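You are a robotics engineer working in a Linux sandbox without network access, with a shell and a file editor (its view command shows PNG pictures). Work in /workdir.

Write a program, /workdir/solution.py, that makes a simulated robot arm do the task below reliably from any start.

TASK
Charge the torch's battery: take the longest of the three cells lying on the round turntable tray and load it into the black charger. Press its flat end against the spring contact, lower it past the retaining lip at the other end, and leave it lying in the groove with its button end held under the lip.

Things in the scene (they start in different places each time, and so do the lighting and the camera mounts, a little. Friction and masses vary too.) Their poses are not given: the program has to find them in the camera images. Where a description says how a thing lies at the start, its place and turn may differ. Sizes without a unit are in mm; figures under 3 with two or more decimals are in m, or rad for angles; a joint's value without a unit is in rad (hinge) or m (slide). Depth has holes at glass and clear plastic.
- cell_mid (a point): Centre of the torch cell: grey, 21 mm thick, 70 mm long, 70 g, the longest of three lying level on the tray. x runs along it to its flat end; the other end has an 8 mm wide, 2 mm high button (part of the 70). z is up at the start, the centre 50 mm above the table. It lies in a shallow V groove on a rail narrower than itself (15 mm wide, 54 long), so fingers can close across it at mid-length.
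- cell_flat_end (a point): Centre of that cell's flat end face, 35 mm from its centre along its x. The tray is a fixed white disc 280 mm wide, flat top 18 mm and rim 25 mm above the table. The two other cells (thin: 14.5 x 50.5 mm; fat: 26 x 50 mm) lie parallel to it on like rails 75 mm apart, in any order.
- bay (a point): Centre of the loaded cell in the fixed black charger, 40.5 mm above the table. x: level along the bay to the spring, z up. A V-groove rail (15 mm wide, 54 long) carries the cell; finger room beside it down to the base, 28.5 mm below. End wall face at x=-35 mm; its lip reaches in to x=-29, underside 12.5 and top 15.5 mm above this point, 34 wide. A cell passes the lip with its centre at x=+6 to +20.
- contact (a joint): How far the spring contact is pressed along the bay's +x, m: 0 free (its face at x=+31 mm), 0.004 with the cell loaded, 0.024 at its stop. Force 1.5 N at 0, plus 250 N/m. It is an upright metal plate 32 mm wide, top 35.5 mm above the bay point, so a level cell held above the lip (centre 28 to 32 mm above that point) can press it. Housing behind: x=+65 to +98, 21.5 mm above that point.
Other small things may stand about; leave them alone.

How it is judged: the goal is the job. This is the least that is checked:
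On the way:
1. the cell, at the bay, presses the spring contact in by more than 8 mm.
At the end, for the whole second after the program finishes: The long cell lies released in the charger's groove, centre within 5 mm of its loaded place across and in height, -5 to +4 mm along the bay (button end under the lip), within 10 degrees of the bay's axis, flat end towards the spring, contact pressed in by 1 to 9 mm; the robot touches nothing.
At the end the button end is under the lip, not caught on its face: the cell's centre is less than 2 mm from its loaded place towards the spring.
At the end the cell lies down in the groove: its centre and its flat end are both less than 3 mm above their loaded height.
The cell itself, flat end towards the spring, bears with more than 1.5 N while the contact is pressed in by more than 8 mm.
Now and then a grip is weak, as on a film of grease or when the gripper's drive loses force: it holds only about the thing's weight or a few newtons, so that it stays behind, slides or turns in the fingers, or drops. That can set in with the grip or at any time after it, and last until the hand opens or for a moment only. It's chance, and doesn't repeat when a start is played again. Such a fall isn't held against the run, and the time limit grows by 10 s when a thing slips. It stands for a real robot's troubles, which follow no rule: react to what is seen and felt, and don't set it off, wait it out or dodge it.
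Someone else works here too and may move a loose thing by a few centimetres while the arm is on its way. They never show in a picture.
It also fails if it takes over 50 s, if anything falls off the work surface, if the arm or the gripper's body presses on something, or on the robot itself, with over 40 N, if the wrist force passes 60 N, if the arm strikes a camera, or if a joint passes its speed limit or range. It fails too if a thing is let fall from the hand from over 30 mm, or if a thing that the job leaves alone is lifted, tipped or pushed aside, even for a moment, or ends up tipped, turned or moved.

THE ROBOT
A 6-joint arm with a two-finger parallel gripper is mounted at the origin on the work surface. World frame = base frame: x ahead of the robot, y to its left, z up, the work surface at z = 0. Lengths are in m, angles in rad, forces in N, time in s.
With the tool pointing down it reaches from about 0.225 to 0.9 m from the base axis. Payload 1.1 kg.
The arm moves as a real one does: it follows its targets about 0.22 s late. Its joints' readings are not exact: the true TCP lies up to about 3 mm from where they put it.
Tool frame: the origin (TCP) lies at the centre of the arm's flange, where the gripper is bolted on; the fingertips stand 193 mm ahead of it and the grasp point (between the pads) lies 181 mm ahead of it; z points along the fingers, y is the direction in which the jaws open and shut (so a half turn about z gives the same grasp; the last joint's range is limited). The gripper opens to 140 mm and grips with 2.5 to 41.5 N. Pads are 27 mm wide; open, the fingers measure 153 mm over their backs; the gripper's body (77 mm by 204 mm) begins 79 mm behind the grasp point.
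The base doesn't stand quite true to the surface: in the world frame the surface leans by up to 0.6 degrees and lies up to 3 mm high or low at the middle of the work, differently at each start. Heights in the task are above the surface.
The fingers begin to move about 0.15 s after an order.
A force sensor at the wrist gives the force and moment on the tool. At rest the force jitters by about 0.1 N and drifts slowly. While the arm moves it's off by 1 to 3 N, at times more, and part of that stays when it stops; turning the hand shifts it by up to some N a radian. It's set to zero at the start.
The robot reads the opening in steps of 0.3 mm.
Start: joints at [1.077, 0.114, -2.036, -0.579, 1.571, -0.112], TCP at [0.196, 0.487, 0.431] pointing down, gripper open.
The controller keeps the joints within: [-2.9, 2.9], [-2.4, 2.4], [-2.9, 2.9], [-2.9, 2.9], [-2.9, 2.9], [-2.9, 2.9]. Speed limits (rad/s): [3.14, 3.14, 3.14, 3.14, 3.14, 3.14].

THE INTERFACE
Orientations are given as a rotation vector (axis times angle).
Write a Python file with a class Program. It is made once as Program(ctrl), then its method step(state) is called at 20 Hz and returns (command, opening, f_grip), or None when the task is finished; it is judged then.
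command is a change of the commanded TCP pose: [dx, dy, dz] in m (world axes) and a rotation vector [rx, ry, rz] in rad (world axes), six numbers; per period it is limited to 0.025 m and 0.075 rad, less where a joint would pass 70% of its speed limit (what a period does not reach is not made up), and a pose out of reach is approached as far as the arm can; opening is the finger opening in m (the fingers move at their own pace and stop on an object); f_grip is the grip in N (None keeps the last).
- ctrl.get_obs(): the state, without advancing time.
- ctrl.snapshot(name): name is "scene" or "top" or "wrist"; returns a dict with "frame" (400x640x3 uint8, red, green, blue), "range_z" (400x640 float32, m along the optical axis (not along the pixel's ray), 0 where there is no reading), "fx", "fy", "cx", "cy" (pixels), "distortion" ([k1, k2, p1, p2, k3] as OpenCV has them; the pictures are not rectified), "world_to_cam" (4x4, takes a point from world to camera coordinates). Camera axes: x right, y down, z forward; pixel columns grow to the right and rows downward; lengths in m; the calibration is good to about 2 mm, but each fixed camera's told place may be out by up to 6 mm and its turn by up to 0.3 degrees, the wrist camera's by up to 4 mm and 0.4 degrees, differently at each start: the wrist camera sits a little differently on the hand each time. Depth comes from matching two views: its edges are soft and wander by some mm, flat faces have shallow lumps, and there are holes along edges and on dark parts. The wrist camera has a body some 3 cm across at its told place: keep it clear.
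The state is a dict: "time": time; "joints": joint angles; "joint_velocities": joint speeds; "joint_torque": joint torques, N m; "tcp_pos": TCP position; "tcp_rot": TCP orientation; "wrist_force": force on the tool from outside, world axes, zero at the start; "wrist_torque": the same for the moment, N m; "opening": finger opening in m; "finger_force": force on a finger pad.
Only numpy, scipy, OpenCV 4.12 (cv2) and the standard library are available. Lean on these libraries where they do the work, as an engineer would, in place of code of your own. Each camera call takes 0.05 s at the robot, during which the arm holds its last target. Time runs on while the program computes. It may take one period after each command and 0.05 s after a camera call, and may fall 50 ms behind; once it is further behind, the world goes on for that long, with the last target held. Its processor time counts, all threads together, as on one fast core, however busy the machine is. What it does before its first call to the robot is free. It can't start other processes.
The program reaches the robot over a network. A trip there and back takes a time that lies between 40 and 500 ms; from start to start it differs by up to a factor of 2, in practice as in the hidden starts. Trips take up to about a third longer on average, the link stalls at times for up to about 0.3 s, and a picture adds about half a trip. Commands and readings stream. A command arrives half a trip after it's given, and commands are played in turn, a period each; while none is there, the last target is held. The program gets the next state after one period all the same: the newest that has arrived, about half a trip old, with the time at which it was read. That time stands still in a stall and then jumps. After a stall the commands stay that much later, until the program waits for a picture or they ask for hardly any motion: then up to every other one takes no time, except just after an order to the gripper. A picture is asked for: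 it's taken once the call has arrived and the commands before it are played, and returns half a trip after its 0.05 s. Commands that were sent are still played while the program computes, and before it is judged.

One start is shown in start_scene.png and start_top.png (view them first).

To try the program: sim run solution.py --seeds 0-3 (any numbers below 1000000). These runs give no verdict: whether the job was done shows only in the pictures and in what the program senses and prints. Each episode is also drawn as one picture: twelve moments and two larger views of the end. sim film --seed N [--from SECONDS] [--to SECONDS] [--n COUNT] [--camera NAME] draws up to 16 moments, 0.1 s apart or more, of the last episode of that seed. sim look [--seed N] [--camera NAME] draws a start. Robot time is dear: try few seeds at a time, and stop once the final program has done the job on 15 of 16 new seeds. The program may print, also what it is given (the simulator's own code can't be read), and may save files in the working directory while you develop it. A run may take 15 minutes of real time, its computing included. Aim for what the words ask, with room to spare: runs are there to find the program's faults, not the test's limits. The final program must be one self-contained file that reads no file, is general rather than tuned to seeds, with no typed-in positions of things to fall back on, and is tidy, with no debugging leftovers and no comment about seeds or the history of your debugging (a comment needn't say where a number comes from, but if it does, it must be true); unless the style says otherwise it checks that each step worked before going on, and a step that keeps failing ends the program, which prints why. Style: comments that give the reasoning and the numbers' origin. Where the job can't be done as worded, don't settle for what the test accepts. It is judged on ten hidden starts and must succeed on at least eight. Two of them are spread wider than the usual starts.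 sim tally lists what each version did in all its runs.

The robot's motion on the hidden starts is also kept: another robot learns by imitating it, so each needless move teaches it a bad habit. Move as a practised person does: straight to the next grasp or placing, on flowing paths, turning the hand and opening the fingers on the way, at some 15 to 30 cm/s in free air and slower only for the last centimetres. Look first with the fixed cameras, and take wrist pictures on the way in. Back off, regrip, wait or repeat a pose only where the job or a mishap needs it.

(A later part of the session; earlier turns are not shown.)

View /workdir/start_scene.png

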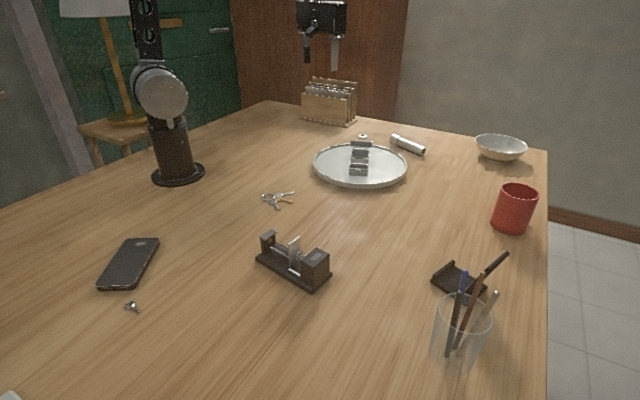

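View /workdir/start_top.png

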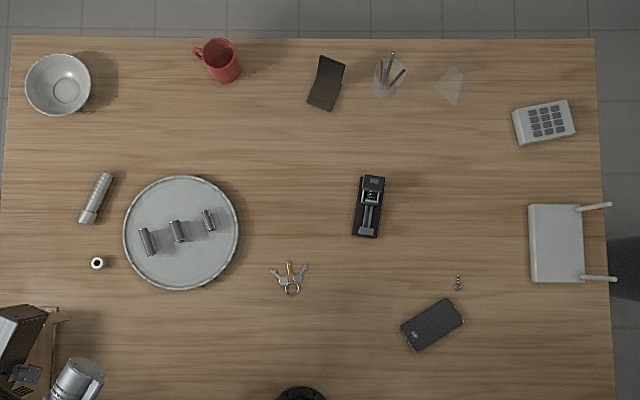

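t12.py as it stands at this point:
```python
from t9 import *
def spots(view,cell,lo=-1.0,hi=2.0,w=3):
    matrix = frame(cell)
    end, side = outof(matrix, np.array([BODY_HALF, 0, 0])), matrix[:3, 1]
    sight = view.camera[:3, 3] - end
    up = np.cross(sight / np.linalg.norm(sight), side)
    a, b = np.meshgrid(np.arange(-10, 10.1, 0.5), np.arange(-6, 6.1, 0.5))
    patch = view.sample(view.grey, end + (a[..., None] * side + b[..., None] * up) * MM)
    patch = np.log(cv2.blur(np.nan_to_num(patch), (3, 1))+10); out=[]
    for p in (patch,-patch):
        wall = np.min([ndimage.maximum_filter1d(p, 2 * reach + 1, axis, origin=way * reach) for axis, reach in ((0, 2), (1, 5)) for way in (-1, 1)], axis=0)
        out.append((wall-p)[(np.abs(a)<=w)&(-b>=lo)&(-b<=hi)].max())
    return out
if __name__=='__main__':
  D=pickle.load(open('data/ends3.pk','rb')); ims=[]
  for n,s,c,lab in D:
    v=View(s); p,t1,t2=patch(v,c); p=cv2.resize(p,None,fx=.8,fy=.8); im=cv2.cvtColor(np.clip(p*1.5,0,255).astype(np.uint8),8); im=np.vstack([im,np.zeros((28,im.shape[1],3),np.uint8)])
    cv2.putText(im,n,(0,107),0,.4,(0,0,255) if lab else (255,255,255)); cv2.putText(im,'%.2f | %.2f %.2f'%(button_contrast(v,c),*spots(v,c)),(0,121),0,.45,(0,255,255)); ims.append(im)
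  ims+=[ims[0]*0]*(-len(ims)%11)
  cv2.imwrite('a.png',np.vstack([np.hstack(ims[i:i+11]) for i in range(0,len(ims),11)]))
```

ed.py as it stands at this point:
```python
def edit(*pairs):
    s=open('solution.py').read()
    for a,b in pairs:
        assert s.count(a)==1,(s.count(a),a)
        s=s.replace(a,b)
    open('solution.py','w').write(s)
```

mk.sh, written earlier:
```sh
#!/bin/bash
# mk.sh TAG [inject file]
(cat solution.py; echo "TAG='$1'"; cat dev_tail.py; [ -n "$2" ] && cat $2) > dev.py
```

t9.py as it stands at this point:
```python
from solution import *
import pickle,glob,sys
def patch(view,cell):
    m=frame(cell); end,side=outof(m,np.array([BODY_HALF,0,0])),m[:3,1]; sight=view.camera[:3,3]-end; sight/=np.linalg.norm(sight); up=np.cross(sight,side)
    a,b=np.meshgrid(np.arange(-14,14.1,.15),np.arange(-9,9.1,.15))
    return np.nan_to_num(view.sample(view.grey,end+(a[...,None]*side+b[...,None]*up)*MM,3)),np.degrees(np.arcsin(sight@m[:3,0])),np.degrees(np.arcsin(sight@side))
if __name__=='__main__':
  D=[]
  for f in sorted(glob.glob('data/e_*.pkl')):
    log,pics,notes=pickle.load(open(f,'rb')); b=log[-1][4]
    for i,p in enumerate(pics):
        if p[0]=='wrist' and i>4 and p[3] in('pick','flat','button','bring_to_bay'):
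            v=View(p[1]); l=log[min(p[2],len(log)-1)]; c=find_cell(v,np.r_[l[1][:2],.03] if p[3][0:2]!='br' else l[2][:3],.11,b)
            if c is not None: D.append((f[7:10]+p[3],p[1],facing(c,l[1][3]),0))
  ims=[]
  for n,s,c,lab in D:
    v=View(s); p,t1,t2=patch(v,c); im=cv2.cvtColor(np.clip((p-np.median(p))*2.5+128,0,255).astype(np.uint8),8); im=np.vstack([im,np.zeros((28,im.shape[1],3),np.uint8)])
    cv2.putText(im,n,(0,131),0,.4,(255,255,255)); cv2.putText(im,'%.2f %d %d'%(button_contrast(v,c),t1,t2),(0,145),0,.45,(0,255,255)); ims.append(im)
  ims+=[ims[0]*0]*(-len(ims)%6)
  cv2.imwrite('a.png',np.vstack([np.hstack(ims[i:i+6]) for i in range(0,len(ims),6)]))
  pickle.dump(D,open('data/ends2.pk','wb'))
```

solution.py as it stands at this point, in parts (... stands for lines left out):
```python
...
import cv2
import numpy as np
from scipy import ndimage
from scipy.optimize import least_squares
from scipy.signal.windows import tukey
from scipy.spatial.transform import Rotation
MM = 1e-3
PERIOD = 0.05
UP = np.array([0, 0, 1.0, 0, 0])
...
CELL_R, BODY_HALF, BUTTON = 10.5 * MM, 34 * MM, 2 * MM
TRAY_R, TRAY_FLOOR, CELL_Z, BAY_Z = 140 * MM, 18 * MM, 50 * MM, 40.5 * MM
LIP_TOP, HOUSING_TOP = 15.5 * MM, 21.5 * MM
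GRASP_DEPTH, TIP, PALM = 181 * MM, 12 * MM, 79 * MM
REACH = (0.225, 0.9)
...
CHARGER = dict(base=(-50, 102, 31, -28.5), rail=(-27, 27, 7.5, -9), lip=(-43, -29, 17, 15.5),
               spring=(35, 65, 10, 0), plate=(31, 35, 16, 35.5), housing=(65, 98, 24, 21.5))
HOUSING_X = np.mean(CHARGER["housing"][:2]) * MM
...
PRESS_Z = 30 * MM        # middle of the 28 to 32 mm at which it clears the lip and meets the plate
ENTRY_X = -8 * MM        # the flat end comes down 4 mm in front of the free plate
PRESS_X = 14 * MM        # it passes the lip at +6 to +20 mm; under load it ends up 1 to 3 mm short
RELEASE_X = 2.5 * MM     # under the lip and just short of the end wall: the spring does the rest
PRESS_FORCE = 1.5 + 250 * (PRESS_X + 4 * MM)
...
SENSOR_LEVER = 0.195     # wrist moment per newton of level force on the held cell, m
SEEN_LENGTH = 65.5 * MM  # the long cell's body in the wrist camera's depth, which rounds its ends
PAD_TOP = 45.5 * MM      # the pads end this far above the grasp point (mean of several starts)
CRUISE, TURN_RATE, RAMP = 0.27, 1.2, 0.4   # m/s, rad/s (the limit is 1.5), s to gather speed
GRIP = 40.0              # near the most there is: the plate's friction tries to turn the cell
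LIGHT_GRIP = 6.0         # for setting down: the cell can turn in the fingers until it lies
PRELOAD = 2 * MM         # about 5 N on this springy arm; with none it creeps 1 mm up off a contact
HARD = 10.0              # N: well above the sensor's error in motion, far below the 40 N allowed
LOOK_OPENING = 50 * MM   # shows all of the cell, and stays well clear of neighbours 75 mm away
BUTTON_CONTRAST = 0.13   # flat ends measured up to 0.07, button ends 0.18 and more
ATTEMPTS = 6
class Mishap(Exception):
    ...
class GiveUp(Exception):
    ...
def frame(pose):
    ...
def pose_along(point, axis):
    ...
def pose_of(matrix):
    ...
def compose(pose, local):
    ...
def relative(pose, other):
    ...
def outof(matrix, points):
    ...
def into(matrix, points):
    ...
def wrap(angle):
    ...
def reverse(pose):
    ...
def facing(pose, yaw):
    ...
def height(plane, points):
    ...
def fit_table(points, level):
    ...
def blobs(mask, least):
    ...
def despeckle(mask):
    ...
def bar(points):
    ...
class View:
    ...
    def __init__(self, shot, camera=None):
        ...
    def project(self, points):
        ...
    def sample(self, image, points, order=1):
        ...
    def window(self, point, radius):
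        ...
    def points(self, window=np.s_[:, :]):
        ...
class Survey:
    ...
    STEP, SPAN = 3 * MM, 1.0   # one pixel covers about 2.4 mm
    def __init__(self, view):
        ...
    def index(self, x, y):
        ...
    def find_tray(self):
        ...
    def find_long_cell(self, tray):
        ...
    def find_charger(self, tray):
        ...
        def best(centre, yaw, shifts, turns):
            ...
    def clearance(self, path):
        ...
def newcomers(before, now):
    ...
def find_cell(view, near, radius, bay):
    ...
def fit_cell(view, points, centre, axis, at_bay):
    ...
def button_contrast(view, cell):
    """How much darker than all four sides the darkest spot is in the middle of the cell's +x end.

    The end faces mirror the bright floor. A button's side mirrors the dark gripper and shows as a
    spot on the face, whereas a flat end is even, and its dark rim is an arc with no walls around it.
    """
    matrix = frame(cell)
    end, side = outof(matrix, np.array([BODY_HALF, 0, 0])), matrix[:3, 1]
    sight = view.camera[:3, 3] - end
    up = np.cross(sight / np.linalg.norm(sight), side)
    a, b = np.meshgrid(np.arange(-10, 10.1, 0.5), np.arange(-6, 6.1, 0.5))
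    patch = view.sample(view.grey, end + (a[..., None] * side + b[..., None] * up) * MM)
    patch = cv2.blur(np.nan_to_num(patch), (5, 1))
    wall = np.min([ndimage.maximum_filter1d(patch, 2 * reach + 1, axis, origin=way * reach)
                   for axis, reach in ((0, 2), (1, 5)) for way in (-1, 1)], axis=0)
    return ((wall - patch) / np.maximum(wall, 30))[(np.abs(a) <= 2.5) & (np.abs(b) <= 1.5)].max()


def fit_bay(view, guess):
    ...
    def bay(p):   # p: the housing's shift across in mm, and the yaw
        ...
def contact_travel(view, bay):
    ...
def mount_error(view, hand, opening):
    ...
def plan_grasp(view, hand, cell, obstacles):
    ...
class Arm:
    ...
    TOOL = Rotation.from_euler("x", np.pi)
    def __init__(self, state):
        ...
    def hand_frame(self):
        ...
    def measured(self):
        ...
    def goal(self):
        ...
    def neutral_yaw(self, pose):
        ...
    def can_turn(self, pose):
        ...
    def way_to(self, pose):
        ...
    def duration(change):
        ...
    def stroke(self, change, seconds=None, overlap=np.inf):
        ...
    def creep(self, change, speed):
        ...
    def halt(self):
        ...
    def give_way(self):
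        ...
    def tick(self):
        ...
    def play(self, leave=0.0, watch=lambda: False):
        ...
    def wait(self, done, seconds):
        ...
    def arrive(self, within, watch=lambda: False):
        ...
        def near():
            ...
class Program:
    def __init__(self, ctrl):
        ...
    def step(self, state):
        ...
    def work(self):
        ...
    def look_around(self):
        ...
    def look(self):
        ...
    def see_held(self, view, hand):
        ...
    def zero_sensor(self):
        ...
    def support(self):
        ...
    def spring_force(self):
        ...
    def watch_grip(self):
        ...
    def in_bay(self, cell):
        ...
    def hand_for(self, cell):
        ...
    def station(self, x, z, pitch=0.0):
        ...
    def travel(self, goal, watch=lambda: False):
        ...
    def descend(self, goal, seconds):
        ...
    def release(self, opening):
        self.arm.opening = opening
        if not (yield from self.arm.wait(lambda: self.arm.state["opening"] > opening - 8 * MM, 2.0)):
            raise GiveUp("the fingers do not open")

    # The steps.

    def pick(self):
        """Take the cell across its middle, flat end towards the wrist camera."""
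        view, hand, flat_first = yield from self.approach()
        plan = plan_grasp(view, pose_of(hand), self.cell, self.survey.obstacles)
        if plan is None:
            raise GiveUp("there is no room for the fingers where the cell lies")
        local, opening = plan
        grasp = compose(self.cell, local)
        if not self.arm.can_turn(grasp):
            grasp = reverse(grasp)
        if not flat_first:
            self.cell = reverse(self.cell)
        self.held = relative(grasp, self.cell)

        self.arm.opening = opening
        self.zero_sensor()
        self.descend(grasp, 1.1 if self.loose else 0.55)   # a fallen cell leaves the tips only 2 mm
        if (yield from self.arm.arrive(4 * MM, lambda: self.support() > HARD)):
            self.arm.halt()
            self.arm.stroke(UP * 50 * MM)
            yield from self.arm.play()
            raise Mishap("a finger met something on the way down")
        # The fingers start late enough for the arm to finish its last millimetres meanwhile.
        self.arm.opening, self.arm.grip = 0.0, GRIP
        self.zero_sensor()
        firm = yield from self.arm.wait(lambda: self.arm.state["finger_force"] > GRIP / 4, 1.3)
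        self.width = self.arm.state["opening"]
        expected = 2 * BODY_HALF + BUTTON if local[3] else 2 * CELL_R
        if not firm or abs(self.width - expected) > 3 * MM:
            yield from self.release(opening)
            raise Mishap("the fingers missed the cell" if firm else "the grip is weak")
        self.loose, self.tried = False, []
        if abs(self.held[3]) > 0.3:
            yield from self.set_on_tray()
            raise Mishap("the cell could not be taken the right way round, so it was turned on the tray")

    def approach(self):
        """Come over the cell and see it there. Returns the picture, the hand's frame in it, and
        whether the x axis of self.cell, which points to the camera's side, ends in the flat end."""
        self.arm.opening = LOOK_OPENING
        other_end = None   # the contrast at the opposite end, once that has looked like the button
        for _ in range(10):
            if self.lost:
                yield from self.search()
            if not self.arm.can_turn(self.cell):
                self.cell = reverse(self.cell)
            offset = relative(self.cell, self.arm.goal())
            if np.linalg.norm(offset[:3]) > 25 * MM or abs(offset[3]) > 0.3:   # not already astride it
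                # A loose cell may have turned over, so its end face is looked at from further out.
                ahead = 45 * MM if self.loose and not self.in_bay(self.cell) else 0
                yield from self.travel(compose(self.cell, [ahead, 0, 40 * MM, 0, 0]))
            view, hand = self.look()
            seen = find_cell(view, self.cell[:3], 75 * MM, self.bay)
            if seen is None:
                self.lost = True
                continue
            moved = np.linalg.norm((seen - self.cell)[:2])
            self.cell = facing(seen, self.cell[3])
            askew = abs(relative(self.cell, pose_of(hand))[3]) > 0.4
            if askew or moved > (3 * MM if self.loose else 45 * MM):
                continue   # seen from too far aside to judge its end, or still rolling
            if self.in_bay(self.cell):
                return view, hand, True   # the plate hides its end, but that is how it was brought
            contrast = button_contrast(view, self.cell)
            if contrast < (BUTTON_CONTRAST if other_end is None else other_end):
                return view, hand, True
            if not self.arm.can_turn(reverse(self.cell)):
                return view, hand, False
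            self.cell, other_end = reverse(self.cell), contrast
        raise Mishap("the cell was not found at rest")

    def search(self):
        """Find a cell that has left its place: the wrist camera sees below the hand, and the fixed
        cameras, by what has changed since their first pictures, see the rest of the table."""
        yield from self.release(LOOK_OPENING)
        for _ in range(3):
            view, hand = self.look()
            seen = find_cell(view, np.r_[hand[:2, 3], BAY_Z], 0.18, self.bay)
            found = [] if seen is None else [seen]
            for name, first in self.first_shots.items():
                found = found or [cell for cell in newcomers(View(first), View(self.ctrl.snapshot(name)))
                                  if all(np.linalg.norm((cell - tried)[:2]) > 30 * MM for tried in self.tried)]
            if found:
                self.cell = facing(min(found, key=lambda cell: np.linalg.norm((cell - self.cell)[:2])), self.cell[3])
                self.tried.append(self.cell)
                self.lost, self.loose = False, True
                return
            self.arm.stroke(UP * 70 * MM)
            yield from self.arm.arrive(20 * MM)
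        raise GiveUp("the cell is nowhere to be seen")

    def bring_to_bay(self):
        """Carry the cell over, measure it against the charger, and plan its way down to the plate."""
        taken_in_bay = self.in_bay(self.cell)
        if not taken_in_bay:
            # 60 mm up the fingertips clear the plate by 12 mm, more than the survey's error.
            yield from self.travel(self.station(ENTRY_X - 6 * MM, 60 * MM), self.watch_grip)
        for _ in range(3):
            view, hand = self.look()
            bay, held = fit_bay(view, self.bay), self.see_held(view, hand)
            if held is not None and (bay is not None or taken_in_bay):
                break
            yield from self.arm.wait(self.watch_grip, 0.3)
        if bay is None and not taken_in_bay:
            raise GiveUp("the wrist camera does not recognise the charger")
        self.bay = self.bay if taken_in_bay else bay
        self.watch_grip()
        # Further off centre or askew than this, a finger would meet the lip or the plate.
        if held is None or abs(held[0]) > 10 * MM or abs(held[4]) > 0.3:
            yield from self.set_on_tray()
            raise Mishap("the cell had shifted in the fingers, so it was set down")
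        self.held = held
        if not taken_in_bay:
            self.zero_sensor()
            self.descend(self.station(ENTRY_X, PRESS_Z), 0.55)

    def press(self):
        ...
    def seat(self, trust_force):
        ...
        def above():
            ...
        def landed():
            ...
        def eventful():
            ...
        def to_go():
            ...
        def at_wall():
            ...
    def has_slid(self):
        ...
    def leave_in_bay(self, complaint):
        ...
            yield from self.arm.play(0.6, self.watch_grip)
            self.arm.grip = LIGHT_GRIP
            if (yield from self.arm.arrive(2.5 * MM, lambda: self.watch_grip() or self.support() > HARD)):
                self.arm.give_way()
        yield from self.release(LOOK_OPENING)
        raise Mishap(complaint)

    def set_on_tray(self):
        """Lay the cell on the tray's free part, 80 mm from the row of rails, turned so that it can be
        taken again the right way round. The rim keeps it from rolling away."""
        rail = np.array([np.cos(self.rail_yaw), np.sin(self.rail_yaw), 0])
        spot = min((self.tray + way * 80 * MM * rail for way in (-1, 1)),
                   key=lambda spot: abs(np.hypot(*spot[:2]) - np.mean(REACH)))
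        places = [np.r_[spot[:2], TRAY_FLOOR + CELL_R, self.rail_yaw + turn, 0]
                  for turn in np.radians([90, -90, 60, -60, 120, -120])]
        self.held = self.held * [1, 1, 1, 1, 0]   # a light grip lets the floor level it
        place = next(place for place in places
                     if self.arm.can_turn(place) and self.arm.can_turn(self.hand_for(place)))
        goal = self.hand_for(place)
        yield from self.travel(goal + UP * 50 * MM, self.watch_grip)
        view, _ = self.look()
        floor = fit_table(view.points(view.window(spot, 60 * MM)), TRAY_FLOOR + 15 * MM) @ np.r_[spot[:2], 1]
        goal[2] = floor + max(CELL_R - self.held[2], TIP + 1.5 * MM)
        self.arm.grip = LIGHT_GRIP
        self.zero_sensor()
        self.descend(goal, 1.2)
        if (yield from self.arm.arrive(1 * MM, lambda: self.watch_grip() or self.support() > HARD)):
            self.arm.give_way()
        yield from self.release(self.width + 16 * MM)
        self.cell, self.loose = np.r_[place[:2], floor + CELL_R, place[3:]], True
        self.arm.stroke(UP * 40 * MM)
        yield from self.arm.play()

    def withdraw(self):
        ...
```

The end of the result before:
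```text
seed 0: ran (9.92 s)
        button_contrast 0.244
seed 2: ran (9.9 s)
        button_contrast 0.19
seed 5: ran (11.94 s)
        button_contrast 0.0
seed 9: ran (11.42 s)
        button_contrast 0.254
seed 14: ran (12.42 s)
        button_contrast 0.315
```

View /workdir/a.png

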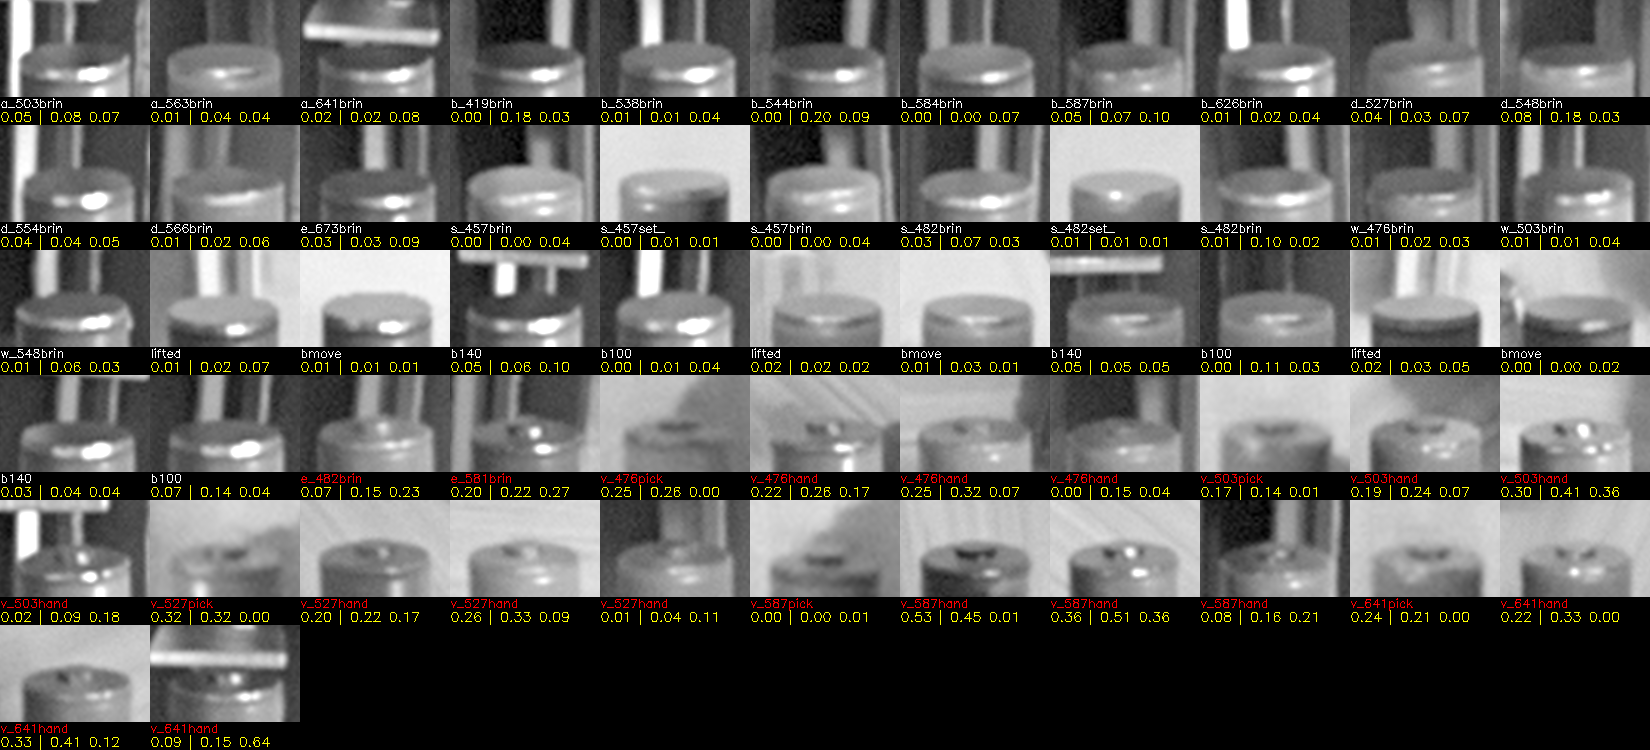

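```bash
cd /workdir; cat > t13.py <<'E'
from t12 import *
D=[d for d in pickle.load(open('data/ends.pk','rb')) if d[2][2]>.04]+[d for d in pickle.load(open('data/ends3.pk','rb')) if 'pick' in d[0]]
for lo,hi in((-1.5,1.5),(-2.5,1.5),(-3,1.5),(-2.5,2.5)):
    r=np.array([(spots(View(s),c,-hi,-lo,2.5)[0],spots(View(s),c,lo,hi,2.5)[0],l) for n,s,c,l in D])
    for k in (0,1): print(lo,hi,k,'flat',np.sort(r[r[:,2]==0,k])[-4:].round(2),'button',np.sort(r[r[:,2]==1,k])[:5].round(2))
E
python3 t13.py
```

```text
-1.5 1.5 0 flat [0.03 0.04 0.04 0.06] button [0.   0.12 0.18 0.18 0.23]
-1.5 1.5 1 flat [0.03 0.04 0.04 0.06] button [0.   0.12 0.18 0.18 0.23]
-2.5 1.5 0 flat [0.03 0.04 0.04 0.08] button [0.   0.12 0.18 0.18 0.23]
-2.5 1.5 1 flat [0.04 0.04 0.05 0.06] button [0.12 0.18 0.23 0.24 0.25]
-3 1.5 0 flat [0.03 0.04 0.04 0.08] button [0.   0.12 0.18 0.18 0.23]
-3 1.5 1 flat [0.04 0.04 0.05 0.06] button [0.12 0.18 0.23 0.24 0.25]
-2.5 2.5 0 flat [0.04 0.04 0.05 0.08] button [0.12 0.18 0.23 0.24 0.25]
-2.5 2.5 1 flat [0.04 0.04 0.05 0.08] button [0.12 0.18 0.23 0.24 0.25]
```

```bash
cd /workdir; python3 - <<'E'
s=open('solution.py').read()
a=s.index("    def pick(self):"); b=s.index("    def search(self):")
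s=s[:a]+'''    def pick(self):
        """Take the cell across its middle, flat end towards the wrist camera."""
        view, hand, end_in_doubt = yield from self.approach()
        plan = plan_grasp(view, pose_of(hand), self.cell, self.survey.obstacles)
        if plan is None:
            raise GiveUp("there is no room for the fingers where the cell lies")
        local, opening = plan
        by_ends = local[3] != 0
        grasp = compose(self.cell, local)
        if by_ends and not self.arm.can_turn(grasp):
            grasp = reverse(grasp)
        self.held = relative(grasp, self.cell)

        self.arm.opening = opening
        self.zero_sensor()
        self.descend(grasp, 1.1 if self.loose else 0.55)   # a fallen cell leaves the tips only 2 mm
        if (yield from self.arm.arrive(4 * MM, lambda: self.support() > HARD)):
            self.arm.halt()
            self.arm.stroke(UP * 50 * MM)
            yield from self.arm.play()
            raise Mishap("a finger met something on the way down")
        # The fingers start late enough for the arm to finish its last millimetres meanwhile.
        self.arm.opening, self.arm.grip = 0.0, GRIP
        self.zero_sensor()
        firm = yield from self.arm.wait(lambda: self.arm.state["finger_force"] > GRIP / 4, 1.5)
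        self.width = self.arm.state["opening"]
        if not firm or abs(self.width - (2 * BODY_HALF + BUTTON if by_ends else 2 * CELL_R)) > 3 * MM:
            yield from self.release(opening)
            raise Mishap("the fingers did not get a firm hold of the cell")
        self.loose, self.tried = False, []

        if by_ends:
            yield from self.set_on_tray("the cell could only be taken by its ends")
        if end_in_doubt and (yield from self.button_first()):
            self.held = reverse(self.held)
            yield from self.set_on_tray("the cell was taken with its button end first")

    def approach(self):
        """Come over the cell and see it there, at rest. Returns the picture, the hand's frame in it,
        and whether it is still in doubt that the end on the camera's side is the flat one."""
        self.arm.opening = LOOK_OPENING
        turned = False
        for _ in range(10):
            if self.lost:
                yield from self.search()
            if not self.arm.can_turn(self.cell):
                self.cell = reverse(self.cell)
            offset = relative(self.cell, self.arm.goal())
            if np.linalg.norm(offset[:3]) > 25 * MM or abs(offset[3]) > 0.3:   # not already astride it
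                yield from self.travel(compose(self.cell, UP * 40 * MM))
            view, hand = self.look()
            seen = find_cell(view, self.cell[:3], 75 * MM, self.bay)
            if seen is None:
                self.lost = True
                continue
            moved = np.linalg.norm((seen - self.cell)[:2])
            self.cell = facing(seen, self.cell[3])
            askew = abs(relative(self.cell, pose_of(hand))[3]) > 0.4
            if askew or moved > (3 * MM if self.loose else 45 * MM) or not self.arm.can_turn(self.cell):
                continue   # it is still rolling, or the hand is not over it yet
            if self.in_bay(self.cell):
                return view, hand, False   # the plate hides its end, but that is how it was brought
            if self.loose or turned:
                return view, hand, True    # on the floor its ends mirror its own shadow and look alike
            contrast = button_contrast(view, self.cell)
            if contrast < BUTTON_CONTRAST or not self.arm.can_turn(reverse(self.cell)):
                return view, hand, contrast > BUTTON_CONTRAST / 2
            self.cell, turned = reverse(self.cell), True
        raise Mishap("the cell was not found at rest")

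    def button_first(self):
        """Lift the cell and look at its end, which is now close by and mirrors the well-lit table."""
        self.arm.stroke(UP * max(0.11 - self.arm.goal()[2], 50 * MM))
        yield from self.arm.play(0.1, self.watch_grip)
        view, hand = self.look()
        held = self.see_held(view, hand)
        return button_contrast(view, compose(pose_of(hand), self.held if held is None else held)) > BUTTON_CONTRAST

'''+s[b:]
open('solution.py','w').write(s)
from ed import edit
edit(
("    patch = cv2.blur(np.nan_to_num(patch), (5, 1))\n","    patch = np.log(cv2.blur(np.nan_to_num(patch), (3, 1)) + 10)\n"),
("return ((wall - patch) / np.maximum(wall, 30))[(np.abs(a) <= 2.5) & (np.abs(b) <= 1.5)].max()","return (wall - patch)[(np.abs(a) <= 2.5) & (np.abs(b - 0.5) <= 2)].max()"),
('''            yield from self.set_on_tray()
            raise Mishap("the cell had shifted in the fingers, so it was set down")
''','''            yield from self.set_on_tray("the cell had shifted in the fingers")
'''),
("def set_on_tray(self):","def set_on_tray(self, complaint):"),
('''        self.arm.stroke(UP * 40 * MM)
        yield from self.arm.play()
''','''        self.arm.stroke(UP * 40 * MM)
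        yield from self.arm.play()
        raise Mishap(f"{complaint}, so it was set down on the tray")
'''),
)
E
python3 - <<'E'
from solution import *
import pickle
D=pickle.load(open('data/ends3.pk','rb'))
print([(n,int(l),round(float(button_contrast(View(s),c)),2)) for n,s,c,l in D if n[-4:] not in('brin','b140','b100')])
E
(cat i_lay.py | sed "/for c in (place/,+3d"; echo YAW=-2.0) > i.py; ./mk.sh e i.py; sim run dev.py --seeds 19,22 | grep -v mount
(cat i_drop.py; echo FRAC=0.002) > i.py; ./mk.sh f i.py; sim run dev.py --seeds 23,24 | grep -v mount
```

```text
[('s_457set_', 0, 0.01), ('s_482set_', 0, 0.01), ('lifted', 0, 0.02), ('bmove', 0, 0.02), ('lifted', 0, 0.03), ('bmove', 0, 0.02), ('lifted', 0, 0.03), ('bmove', 0, 0.0), ('v_476pick', 1, 0.26), ('v_476hand', 1, 0.26), ('v_476hand', 1, 0.29), ('v_476hand', 1, 0.04), ('v_503pick', 1, 0.18), ('v_503hand', 1, 0.23), ('v_503hand', 1, 0.39), ('v_503hand', 1, 0.11), ('v_527pick', 1, 0.39), ('v_527hand', 1, 0.22), ('v_527hand', 1, 0.29), ('v_527hand', 1, 0.04), ('v_587pick', 1, 0.34), ('v_587hand', 1, 0.63), ('v_587hand', 1, 0.46), ('v_587hand', 1, 0.11), ('v_641pick', 1, 0.27), ('v_641hand', 1, 0.3), ('v_641hand', 1, 0.41), ('v_641hand', 1, 0.15)]
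seed 19: ran (35.49 s)
  peaks (forces smoothed over 0.04 s; joint_speed as a share of its limit): {'wrist_N': 11.42, 'joint_speed': 0.5}
  printed:
    0.00 pick held None cell [ 554.7 -254.8   50.   -16.9   -0. ] bay [536.  152.4  40.5   2.    0. ]
        find_cell [ 551.5 -260.5   50.1  -18.6   -0.4]
        button_contrast 0.028
        plan_grasp (array([0., 0., 0., 0., 0.]), 0.049)
    10.99 pick held [0. 0. 0. 0. 0.] cell [500.  292.4  16.9  89.9  -0. ] bay [536.  152.4  40.5   2.    0. ]
        find_cell [500.3 294.5  13.   89.8  -0.7]
        plan_grasp (array([0., 0., 5., 0., 0.]), 0.049)
        find_cell [500.7 294.4  71.9  89.1  -1. ]
        button_contrast 0.484
    16.26 set_on_tray held [   0.    0.   -5. -180.   -0.]
    22.6 s: the cell was taken with its button end first, so it was set down on the tray.
    22.59 pick held [   0.    0.   -5. -180.   -0.] cell [ 504.4 -160.8   28.8   73.1    0. ] bay [536.  152.4  40.5   2.    0. ]
        find_cell [ 505.5 -159.    28.8   73.3   -0.8]
        plan_grasp (array([0. , 0. , 5.1, 0. , 0. ]), 0.049)
        find_cell [ 505.2 -158.2   69.    72.7   -1.2]
        button_contrast 0.026
    27.91 bring_to_bay held [-0.   0.  -5.1 -0.   0. ]
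        fit_bay [529.4 147.3  42.4   1.6  -0.6]
        find_cell [522.3 140.  121.8   4.1  -0.4]
    29.68 press held [-0.4 -0.3 -6.3 -0.  -0.3]
    31.04 seat held [-0.4 -0.3 -6.3 -0.  -0.3]
    33.04 withdraw held [-0.4 -0.3 -6.3 -0.  -0.3]
        find_cell [529.2 146.3  42.5   1.9  -0.5]
        contact_travel 5.4
    The cell is loaded.
    final cell in bay [-0.2 -1.   0.1  0.3  0.1]
    /workdir/data/e_581_-183.pkl
seed 22: ran (34.7 s)
  peaks (forces smoothed over 0.04 s; joint_speed as a share of its limit): {'wrist_N': 9.17, 'joint_speed': 0.51}
  printed:
    0.00 pick held None cell [ 662.3 -127.8   50.    20.7   -0. ] bay [612.8 282.8  40.5  14.    0. ]
        find_cell [ 665.3 -120.5   49.9   19.4    0.3]
        button_contrast 0.049
        plan_grasp (array([0., 0., 0., 0., 0.]), 0.049)
    10.77 pick held [ 0.  0.  0. -0. -0.] cell [500.  422.8  13.2 100.5  -0. ] bay [612.8 282.8  40.5  14.    0. ]
        find_cell [500.5 422.6   9.4 100.4  -0. ]
        plan_grasp (array([0. , 0. , 4.9, 0. , 0. ]), 0.049)
        find_cell [501.  423.1  70.7 100.1  -0.6]
        button_contrast 0.356
    15.94 set_on_tray held [   0.    -0.    -4.9 -180.    -0. ]
    21.8 s: the cell was taken with its button end first, so it was set down on the tray.
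    21.80 pick held [   0.    -0.    -4.9 -180.    -0. ] cell [566.2 -83.2  28.6 110.7   0. ] bay [612.8 282.8  40.5  14.    0. ]
        find_cell [566.8 -82.8  28.5 110.7   0. ]
        plan_grasp (array([0., 0., 5., 0., 0.]), 0.049)
        find_cell [566.5 -82.3  68.8 110.3  -1. ]
        button_contrast 0.012
    27.13 bring_to_bay held [ 0.  0. -5.  0.  0.]
        fit_bay [607.6 282.   39.2  16.2   0. ]
        find_cell [599.  267.9 121.8  17.6  -0.9]
    29.11 press held [-0.6 -0.5 -6.3  0.  -0.8]
    30.44 seat held [-0.6 -0.5 -6.3  0.  -0.8]
    32.34 withdraw held [-0.6 -0.5 -6.3  0.  -0.8]
        find_cell [607.8 281.4  39.4  16.9   0.3]
        contact_travel 5.4
    The cell is loaded.
    final cell in bay [ 0.  -0.6  0.2  0.7  0.3]
    /workdir/data/e_641_-54.pkl
seed 19 drawn, picture: /workdir/pics/film_40_19.png
seed 22 drawn, picture: /workdir/pics/film_40_22.png
2 run
seed 23: ran (27.53 s)
  peaks (forces smoothed over 0.04 s; joint_speed as a share of its limit): {'wrist_N': 13.34, 'joint_speed': 0.52}
  printed:
    0.00 pick held None cell [503.7 249.3  50.   -0.7  -0. ] bay [ 500.6 -102.8   40.5  -13.     0. ]
        find_cell [502.4 255.5  52.5   4.9  -0.3]
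        button_contrast 0.082
        plan_grasp (array([0., 0., 0., 0., 0.]), 0.049)
        find_cell [501.6 255.   79.3   5.   -0.1]
        button_contrast 0.11
    4.10 bring_to_bay held [ 0.  0.  0.  0. -0.]
    4.8 s: the cell slipped out of the fingers.
    4.79 pick held [ 0.  0.  0.  0. -0.] cell [501.7 223.6 112.4   3.3  -0.4] bay [ 500.6 -102.8   40.5  -13.     0. ]
    4.79 search held [ 0.  0.  0.  0. -0.]
        find_cell None
        newcomers [array([593.5, 468. ,  10.5, 149.9,   0. ])]
        find_cell [589.4 479.   12.2 -36.2  -0.2]
        find_cell [589.5 478.7  12.3 -35.2  -0.2]
        plan_grasp (array([ 0. , -6. ,  4.8, 90. ,  0. ]), 0.1)
    11.03 set_on_tray held [  6.   -0.   -4.8 -90.   -0.2]
    16.1 s: the cell could only be taken by its ends, so it was set down on the tray.
    16.07 pick held [  6.   -0.   -4.8 -90.   -0. ] cell [589.  175.   31.6 -90.7   0. ] bay [ 500.6 -102.8   40.5  -13.     0. ]
        find_cell [588.6 174.2  31.8  88.3  -0.1]
        plan_grasp (array([0., 0., 5., 0., 0.]), 0.049)
        find_cell [587.3 174.1  70.8  88.5   0.1]
        button_contrast 0.002
    20.10 bring_to_bay held [ 0.  0. -5.  0. -0.]
        fit_bay [498.5 -96.4  44.5 -11.8  -0.1]
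        find_cell [493.  -90.1 122.8 -16.9  -0.3]
    21.83 press held [-0.2 -0.5 -6.4 -0.  -0.1]
    23.17 seat held [-0.2 -0.5 -6.4 -0.  -0.1]
    25.17 withdraw held [-0.2 -0.5 -6.4 -0.  -0.1]
        find_cell [497.3 -95.9  44.7 -12.9  -0.6]
        contact_travel 4.7
    The cell is loaded.
    final cell in bay [-1.3  0.2  0.2 -1.1 -0.4]
    /workdir/data/f_509_175.pkl
seed 24: ran (29.37 s)
  peaks (forces smoothed over 0.04 s; joint_speed as a share of its limit): {'wrist_N': 12.85, 'joint_speed': 0.45}
  printed:
    0.00 pick held None cell [ 436.1 -351.7   50.    -9.2   -0. ] bay [600.5 239.7  40.5 -17.    0. ]
        find_cell [ 445.9 -358.2   49.5   -1.6   -0.7]
        button_contrast 0.033
        plan_grasp (array([0., 0., 0., 0., 0.]), 0.049)
    5.36 bring_to_bay held [0. 0. 0. 0. 0.]
    6.2 s: the cell slipped out of the fingers.
    6.22 pick held [0. 0. 0. 0. 0.] cell [ 455.3 -324.1   98.5   -2.6   -0.9] bay [600.5 239.7  40.5 -17.    0. ]
    6.22 search held [0. 0. 0. 0. 0.]
        find_cell None
        newcomers [array([ 476. , -536.9,   13.3, -179.7,    0. ])]
        find_cell [ 488.1 -547.9    8.7    0.8   -0.5]
        find_cell [ 488.6 -547.9    8.8    2.1   -0.7]
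        plan_grasp (array([ 0. ,  6. ,  4.9, 90. ,  0. ]), 0.1)
    11.68 set_on_tray held [ -6.   -0.1  -4.9 -90.   -0.7]
    17.0 s: the cell could only be taken by its ends, so it was set down on the tray.
    17.00 pick held [ -6.   -0.1  -4.9 -90.   -0. ] cell [ 516.  -292.8   28.9  -99.2    0. ] bay [600.5 239.7  40.5 -17.    0. ]
        find_cell [ 516.  -297.9   28.8   81.2   -0.4]
        find_cell [ 515.4 -297.8   28.8   80.5   -0.6]
        plan_grasp (array([-6.,  0.,  5.,  0.,  0.]), 0.035)
        find_cell [ 514.1 -298.3   69.2   81.3   -0.7]
        button_contrast 0.0
    21.03 bring_to_bay held [ 6.  0. -5.  0. -0.]
        fit_bay [603.5 232.4  45.7 -18.3  -0.3]
        find_cell [586.7 231.2 122.6 -18.5  -0.4]
    23.82 press held [ 6.6 -0.5 -6.3  0.  -0.3]
    25.14 seat held [ 6.6 -0.5 -6.3  0.  -0.3]
    27.04 withdraw held [ 6.6 -0.5 -6.3  0.  -0.3]
        find_cell [603.6 232.3  46.3 -17.9  -0.2]
        contact_travel 5.0
    The cell is loaded.
    final cell in bay [ 0.1 -0.1  0.6  0.4  0.1]
    /workdir/data/f_437_-280.pkl
seed 23 drawn, picture: /workdir/pics/film_42_23.png
seed 24 drawn, picture: /workdir/pics/film_42_24.png
2 run
```

```bash
cd /workdir; cat > t14.py <<'E'
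from t9 import *
D=[]
for f in sorted(glob.glob('data/[ef]_*.pkl')):
    log,pics,notes=pickle.load(open(f,'rb'))
    if 'e_482' in f or 'e_673' in f: continue
    A=Arm(log[0][0]); X=np.linalg.inv(A.hand_frame())@View(pics[2][1]).camera
    for i,p in enumerate(pics):
        if p[0]=='wrist' and p[3]=='pick':
            v=View(p[1]); H=pose_of(v.camera@np.linalg.inv(X)); c=find_cell(v,H[:3]-[0,0,.02],.07,np.zeros(5))
            if c is not None and c[2]>.045: D.append((f[5:10]+' %d'%(c[2]*1e3),p[1],facing(c,H[3]),f[5]=='e' and abs(c[0]-.5)<.003 and c[1]>.2))
pickle.dump(D,open('data/ends4.pk','wb')); ims=[]
for n,s,c,lab in D:
    v=View(s); p,t1,t2=patch(v,c); im=cv2.cvtColor(np.clip(p*1.4,0,255).astype(np.uint8),8); cv2.rectangle(im,(77,50),(110,77),(0,0,255)); im=np.vstack([im,np.zeros((28,im.shape[1],3),np.uint8)])
    cv2.putText(im,n,(0,131),0,.4,(255,255,255)); cv2.putText(im,'%.2f %d %d'%(button_contrast(v,c),t1,t2),(0,145),0,.45,(0,255,255)); ims.append(im)
ims+=[ims[0]*0]*(-len(ims)%6)
cv2.imwrite('a.png',cv2.resize(np.vstack([np.hstack(ims[i:i+6]) for i in range(0,len(ims),6)]),None,fx=1.5,fy=1.5))
E
python3 t14.py
```

View /workdir/a.png

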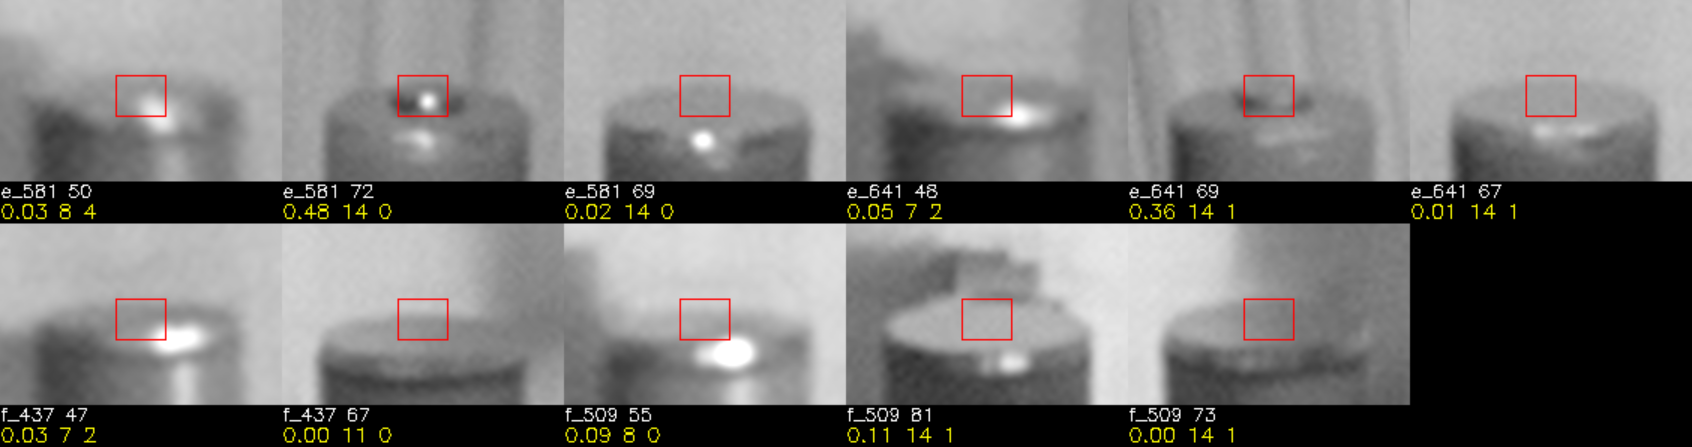

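```bash
cd /workdir; cat > t15.py <<'E'
from t9 import *
np.set_printoptions(linewidth=200)
D=pickle.load(open('data/ends4.pk','rb'))
for k in (8,9):
    n,s,cell,l=D[k]; view=View(s)
    matrix = frame(cell); end, side = outof(matrix, np.array([BODY_HALF, 0, 0])), matrix[:3, 1]; sight = view.camera[:3, 3] - end
    up = np.cross(sight / np.linalg.norm(sight), side)
    a, b = np.meshgrid(np.arange(-10, 10.1, 0.5), np.arange(-6, 6.1, 0.5))
    p = view.sample(view.grey, end + (a[..., None] * side + b[..., None] * up) * MM)
    for r in range(4,23): print(b[r,0],p[r,6:35:1].astype(int))
E
python3 t15.py
```

```text
-4.0 [148 150 150 149 148 149 150 149 148 148 149 150 150 150 150 149 149 149 149 149 149 149 149 149 151 151 151 152 152]
-3.5 [148 149 149 148 148 148 148 146 146 146 147 147 148 148 147 148 147 147 147 147 147 148 148 148 149 150 150 151 152]
-3.0 [147 148 148 147 147 147 148 147 146 146 145 145 146 146 145 146 146 145 145 146 147 147 147 147 148 149 149 151 152]
-2.5 [146 147 147 147 147 148 149 148 147 147 147 147 147 147 147 147 147 146 147 148 149 148 147 147 147 147 149 151 152]
-2.0 [146 147 148 147 149 149 149 148 148 148 149 149 148 148 148 148 148 147 148 148 149 148 147 148 148 148 149 150 152]
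-1.5 [145 148 149 147 148 149 148 148 148 148 148 149 148 148 148 148 148 147 148 148 148 148 147 147 147 147 148 149 151]
-1.0 [144 148 149 146 146 146 145 145 144 144 144 144 144 143 142 143 144 144 144 144 145 144 143 145 145 145 146 147 150]
-0.5 [139 142 143 140 141 141 140 139 139 139 138 136 137 137 136 137 137 137 137 136 137 137 136 137 138 139 139 140 144]
0.0 [135 136 136 135 135 135 134 133 132 131 130 129 129 128 127 127 128 128 127 125 127 128 128 128 129 132 132 133 137]
0.5 [131 130 129 129 129 129 128 128 128 127 126 125 124 124 123 122 121 120 120 120 119 119 120 120 121 123 124 126 129]
1.0 [127 126 125 125 126 126 125 126 127 127 126 125 122 120 121 119 117 115 115 116 114 114 116 115 116 119 121 122 124]
1.5 [120 121 122 122 123 125 125 125 125 124 123 123 121 118 118 116 115 113 112 113 112 113 115 114 113 115 117 118 119]
2.0 [111 115 119 118 119 121 122 121 121 119 118 118 117 116 117 118 118 123 128 135 136 134 129 122 115 114 112 112 113]
2.5 [ 97 100 102 105 108 109 110 111 110 110 110 110 111 115 119 123 128 141 155 168 171 168 156 140 124 116 111 108 107]
3.0 [ 83  85  86  91  95  97  99 101 101 102 104 106 113 125 133 142 153 175 197 215 218 213 192 165 136 121 111 106 103]
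3.5 [ 71  72  72  76  80  85  89  93  95  97  99 104 117 136 146 158 171 198 222 238 241 235 212 181 146 125 111 106 103]
4.0 [ 63  64  66  69  73  79  84  90  93  96  98 107 124 147 159 171 184 210 234 246 248 242 216 183 145 123 108 104 101]
4.5 [ 57  59  62  64  68  75  80  84  88  91  93 102 116 136 148 160 172 196 220 232 234 227 202 172 137 116 104 101  99]
5.0 [ 54  57  59  62  67  73  76  78  82  85  87  94 105 121 130 137 145 162 179 189 190 183 161 139 117 104  97  98  98]
-4.0 [ 78  75  74  73  72  70  67  69  85  96  99  99 100 101 101 101 103 104 104 104 104 101 101 108 119 135 147 151 151]
-3.5 [ 76  74  73  74  74  71  66  71  88 100 104 104 104 104 103 105 108 107 105 107 108 105 105 110 120 136 147 152 153]
-3.0 [ 76  75  74  73  74  71  66  74  91 103 107 107 107 106 106 107 110 108 109 110 110 110 108 111 122 138 149 154 155]
-2.5 [ 75  74  75  75  74  73  72  78  97 108 112 111 107 105 105 106 106 105 106 108 108 107 109 114 125 138 148 153 155]
-2.0 [ 75  75  80  85  85  90  91  95 108 115 114 110 104 101 101  97  95  95  96  98 100 101 102 110 122 132 141 147 149]
-1.5 [ 79  81  89  98 103 106 110 114 120 122 119 113 108 104 102 103  99  99  98  97  97  99 102 111 117 123 129 133 135]
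-1.0 [ 90  95 104 112 117 120 123 123 124 124 122 118 115 115 114 115 113 114 113 111 110 109 113 117 118 122 125 123 122]
-0.5 [106 110 116 121 125 127 128 126 124 124 123 122 122 123 123 124 125 124 124 124 122 122 123 122 124 126 126 122 118]
0.0 [119 121 123 124 126 127 127 126 124 124 124 125 126 127 127 127 128 128 128 128 128 128 127 126 128 129 128 125 123]
0.5 [126 126 126 125 124 125 124 126 125 125 126 126 126 128 128 127 128 127 127 129 129 127 129 128 127 128 128 128 128]
1.0 [127 125 125 125 125 124 124 126 125 125 126 126 127 128 128 126 129 127 127 128 127 127 129 129 128 128 128 128 128]
1.5 [125 125 125 125 125 124 124 126 126 126 125 126 128 128 125 129 127 127 127 127 127 126 126 128 131 130 128 128 130]
2.0 [126 126 128 127 124 124 124 125 126 126 128 128 127 128 127 126 126 127 126 125 125 126 127 128 128 130 130 129 129]
2.5 [121 123 124 125 126 124 124 125 126 127 127 128 128 128 128 126 127 127 127 126 125 127 124 128 126 126 127 126 124]
3.0 [100 107 113 117 120 119 120 120 122 124 124 124 124 126 126 124 124 125 126 125 124 124 122 122 120 120 118 115 112]
3.5 [ 71  79  88  95 100 101 105 108 109 111 110 110 113 117 118 117 116 123 128 129 128 125 121 112 108 104 101  98  96]
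4.0 [ 46  54  63  69  73  76  81  87  88  88  88  91  98 105 112 111 113 126 138 141 138 132 120 103  94  89  86  85  85]
4.5 [ 39  44  49  51  53  57  63  69  71  71  72  77  87  98 111 110 115 135 151 156 152 143 123  98  83  80  80  80  82]
5.0 [ 44  44  44  44  46  51  57  64  66  69  69  72  82  97 112 109 115 137 155 160 156 145 121  93  76  75  76  78  78]
```

```bash
cd /workdir; cat > t16.py <<'E'
from t9 import *
def sc(view,cell,lo,hi,w):
    matrix = frame(cell); end, side = outof(matrix, np.array([BODY_HALF, 0, 0])), matrix[:3, 1]; sight = view.camera[:3, 3] - end
    up = np.cross(sight / np.linalg.norm(sight), side)
    a, b = np.meshgrid(np.arange(-10, 10.1, 0.5), np.arange(-6, 6.1, 0.5))
    p = view.sample(view.grey, end + (a[..., None] * side + b[..., None] * up) * MM)
    p = np.log(cv2.blur(np.nan_to_num(p), (3, 1)) + 10)
    wall = np.min([ndimage.maximum_filter1d(p, 2 * reach + 1, axis, origin=way * reach) for axis, reach in ((0, 2), (1, 5)) for way in (-1, 1)], axis=0)
    return (wall-p)[(np.abs(a)<=w)&(b>=lo)&(b<=hi)].max()
L=lambda f:pickle.load(open(f'data/{f}.pk','rb'))
E3=L('ends3'); E4=L('ends4')
rail=[d for d in L('ends') if d[2][2]>.04 and d[0][-1] not in 'cde' ]+[d for d in E3 if 'pick' in d[0]]+[d for d in E4 if d[2][2]<.06]
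hb=[d for d in E3 if 'hand' in d[0]]
hand=[d for d in E3 if d[0][-4:] in('set_','fted','move')]+[d for i,d in enumerate(hb) if i%3<2]+[d for d in E4 if d[2][2]>.06]
for name,D in (('rail',rail),('hand',hand)):
  V=[View(d[1]) for d in D]
  for lo,hi,w in((-1.5,2.5,2.5),(-.5,2.5,2.5),(-.5,2.5,3.5),(0,2.5,3),(-1,2.5,3)):
    r=np.array([(sc(v,d[2],lo,hi,w),d[3]) for v,d in zip(V,D)])
    print(name,lo,hi,w,'flat',(r[:,1]==0).sum(),np.sort(r[r[:,1]==0,0])[-4:].round(2),'button',(r[:,1]==1).sum(),np.sort(r[r[:,1]==1,0])[:5].round(2))
E
python3 t16.py
```

```text
rail -1.5 2.5 2.5 flat 22 [0.05 0.05 0.06 0.09] button 11 [0.18 0.24 0.26 0.26 0.27]
rail -0.5 2.5 2.5 flat 22 [0.04 0.05 0.05 0.09] button 11 [0.18 0.24 0.26 0.26 0.27]
rail -0.5 2.5 3.5 flat 22 [0.04 0.05 0.05 0.09] button 11 [0.18 0.24 0.26 0.26 0.27]
rail 0 2.5 3 flat 22 [0.04 0.04 0.05 0.09] button 11 [0.18 0.24 0.26 0.26 0.27]
rail -1 2.5 3 flat 22 [0.04 0.05 0.05 0.09] button 11 [0.18 0.24 0.26 0.26 0.27]
hand -1.5 2.5 2.5 flat 13 [0.02 0.03 0.03 0.11] button 12 [0.22 0.23 0.26 0.29 0.29]
hand -0.5 2.5 2.5 flat 13 [0.02 0.02 0.03 0.03] button 12 [0.22 0.23 0.26 0.29 0.29]
hand -0.5 2.5 3.5 flat 13 [0.02 0.03 0.03 0.05] button 12 [0.22 0.24 0.26 0.32 0.33]
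hand 0 2.5 3 flat 13 [0.02 0.03 0.03 0.03] button 12 [0.22 0.24 0.26 0.32 0.33]
hand -1 2.5 3 flat 13 [0.02 0.03 0.03 0.03] button 12 [0.22 0.24 0.26 0.32 0.33]
```

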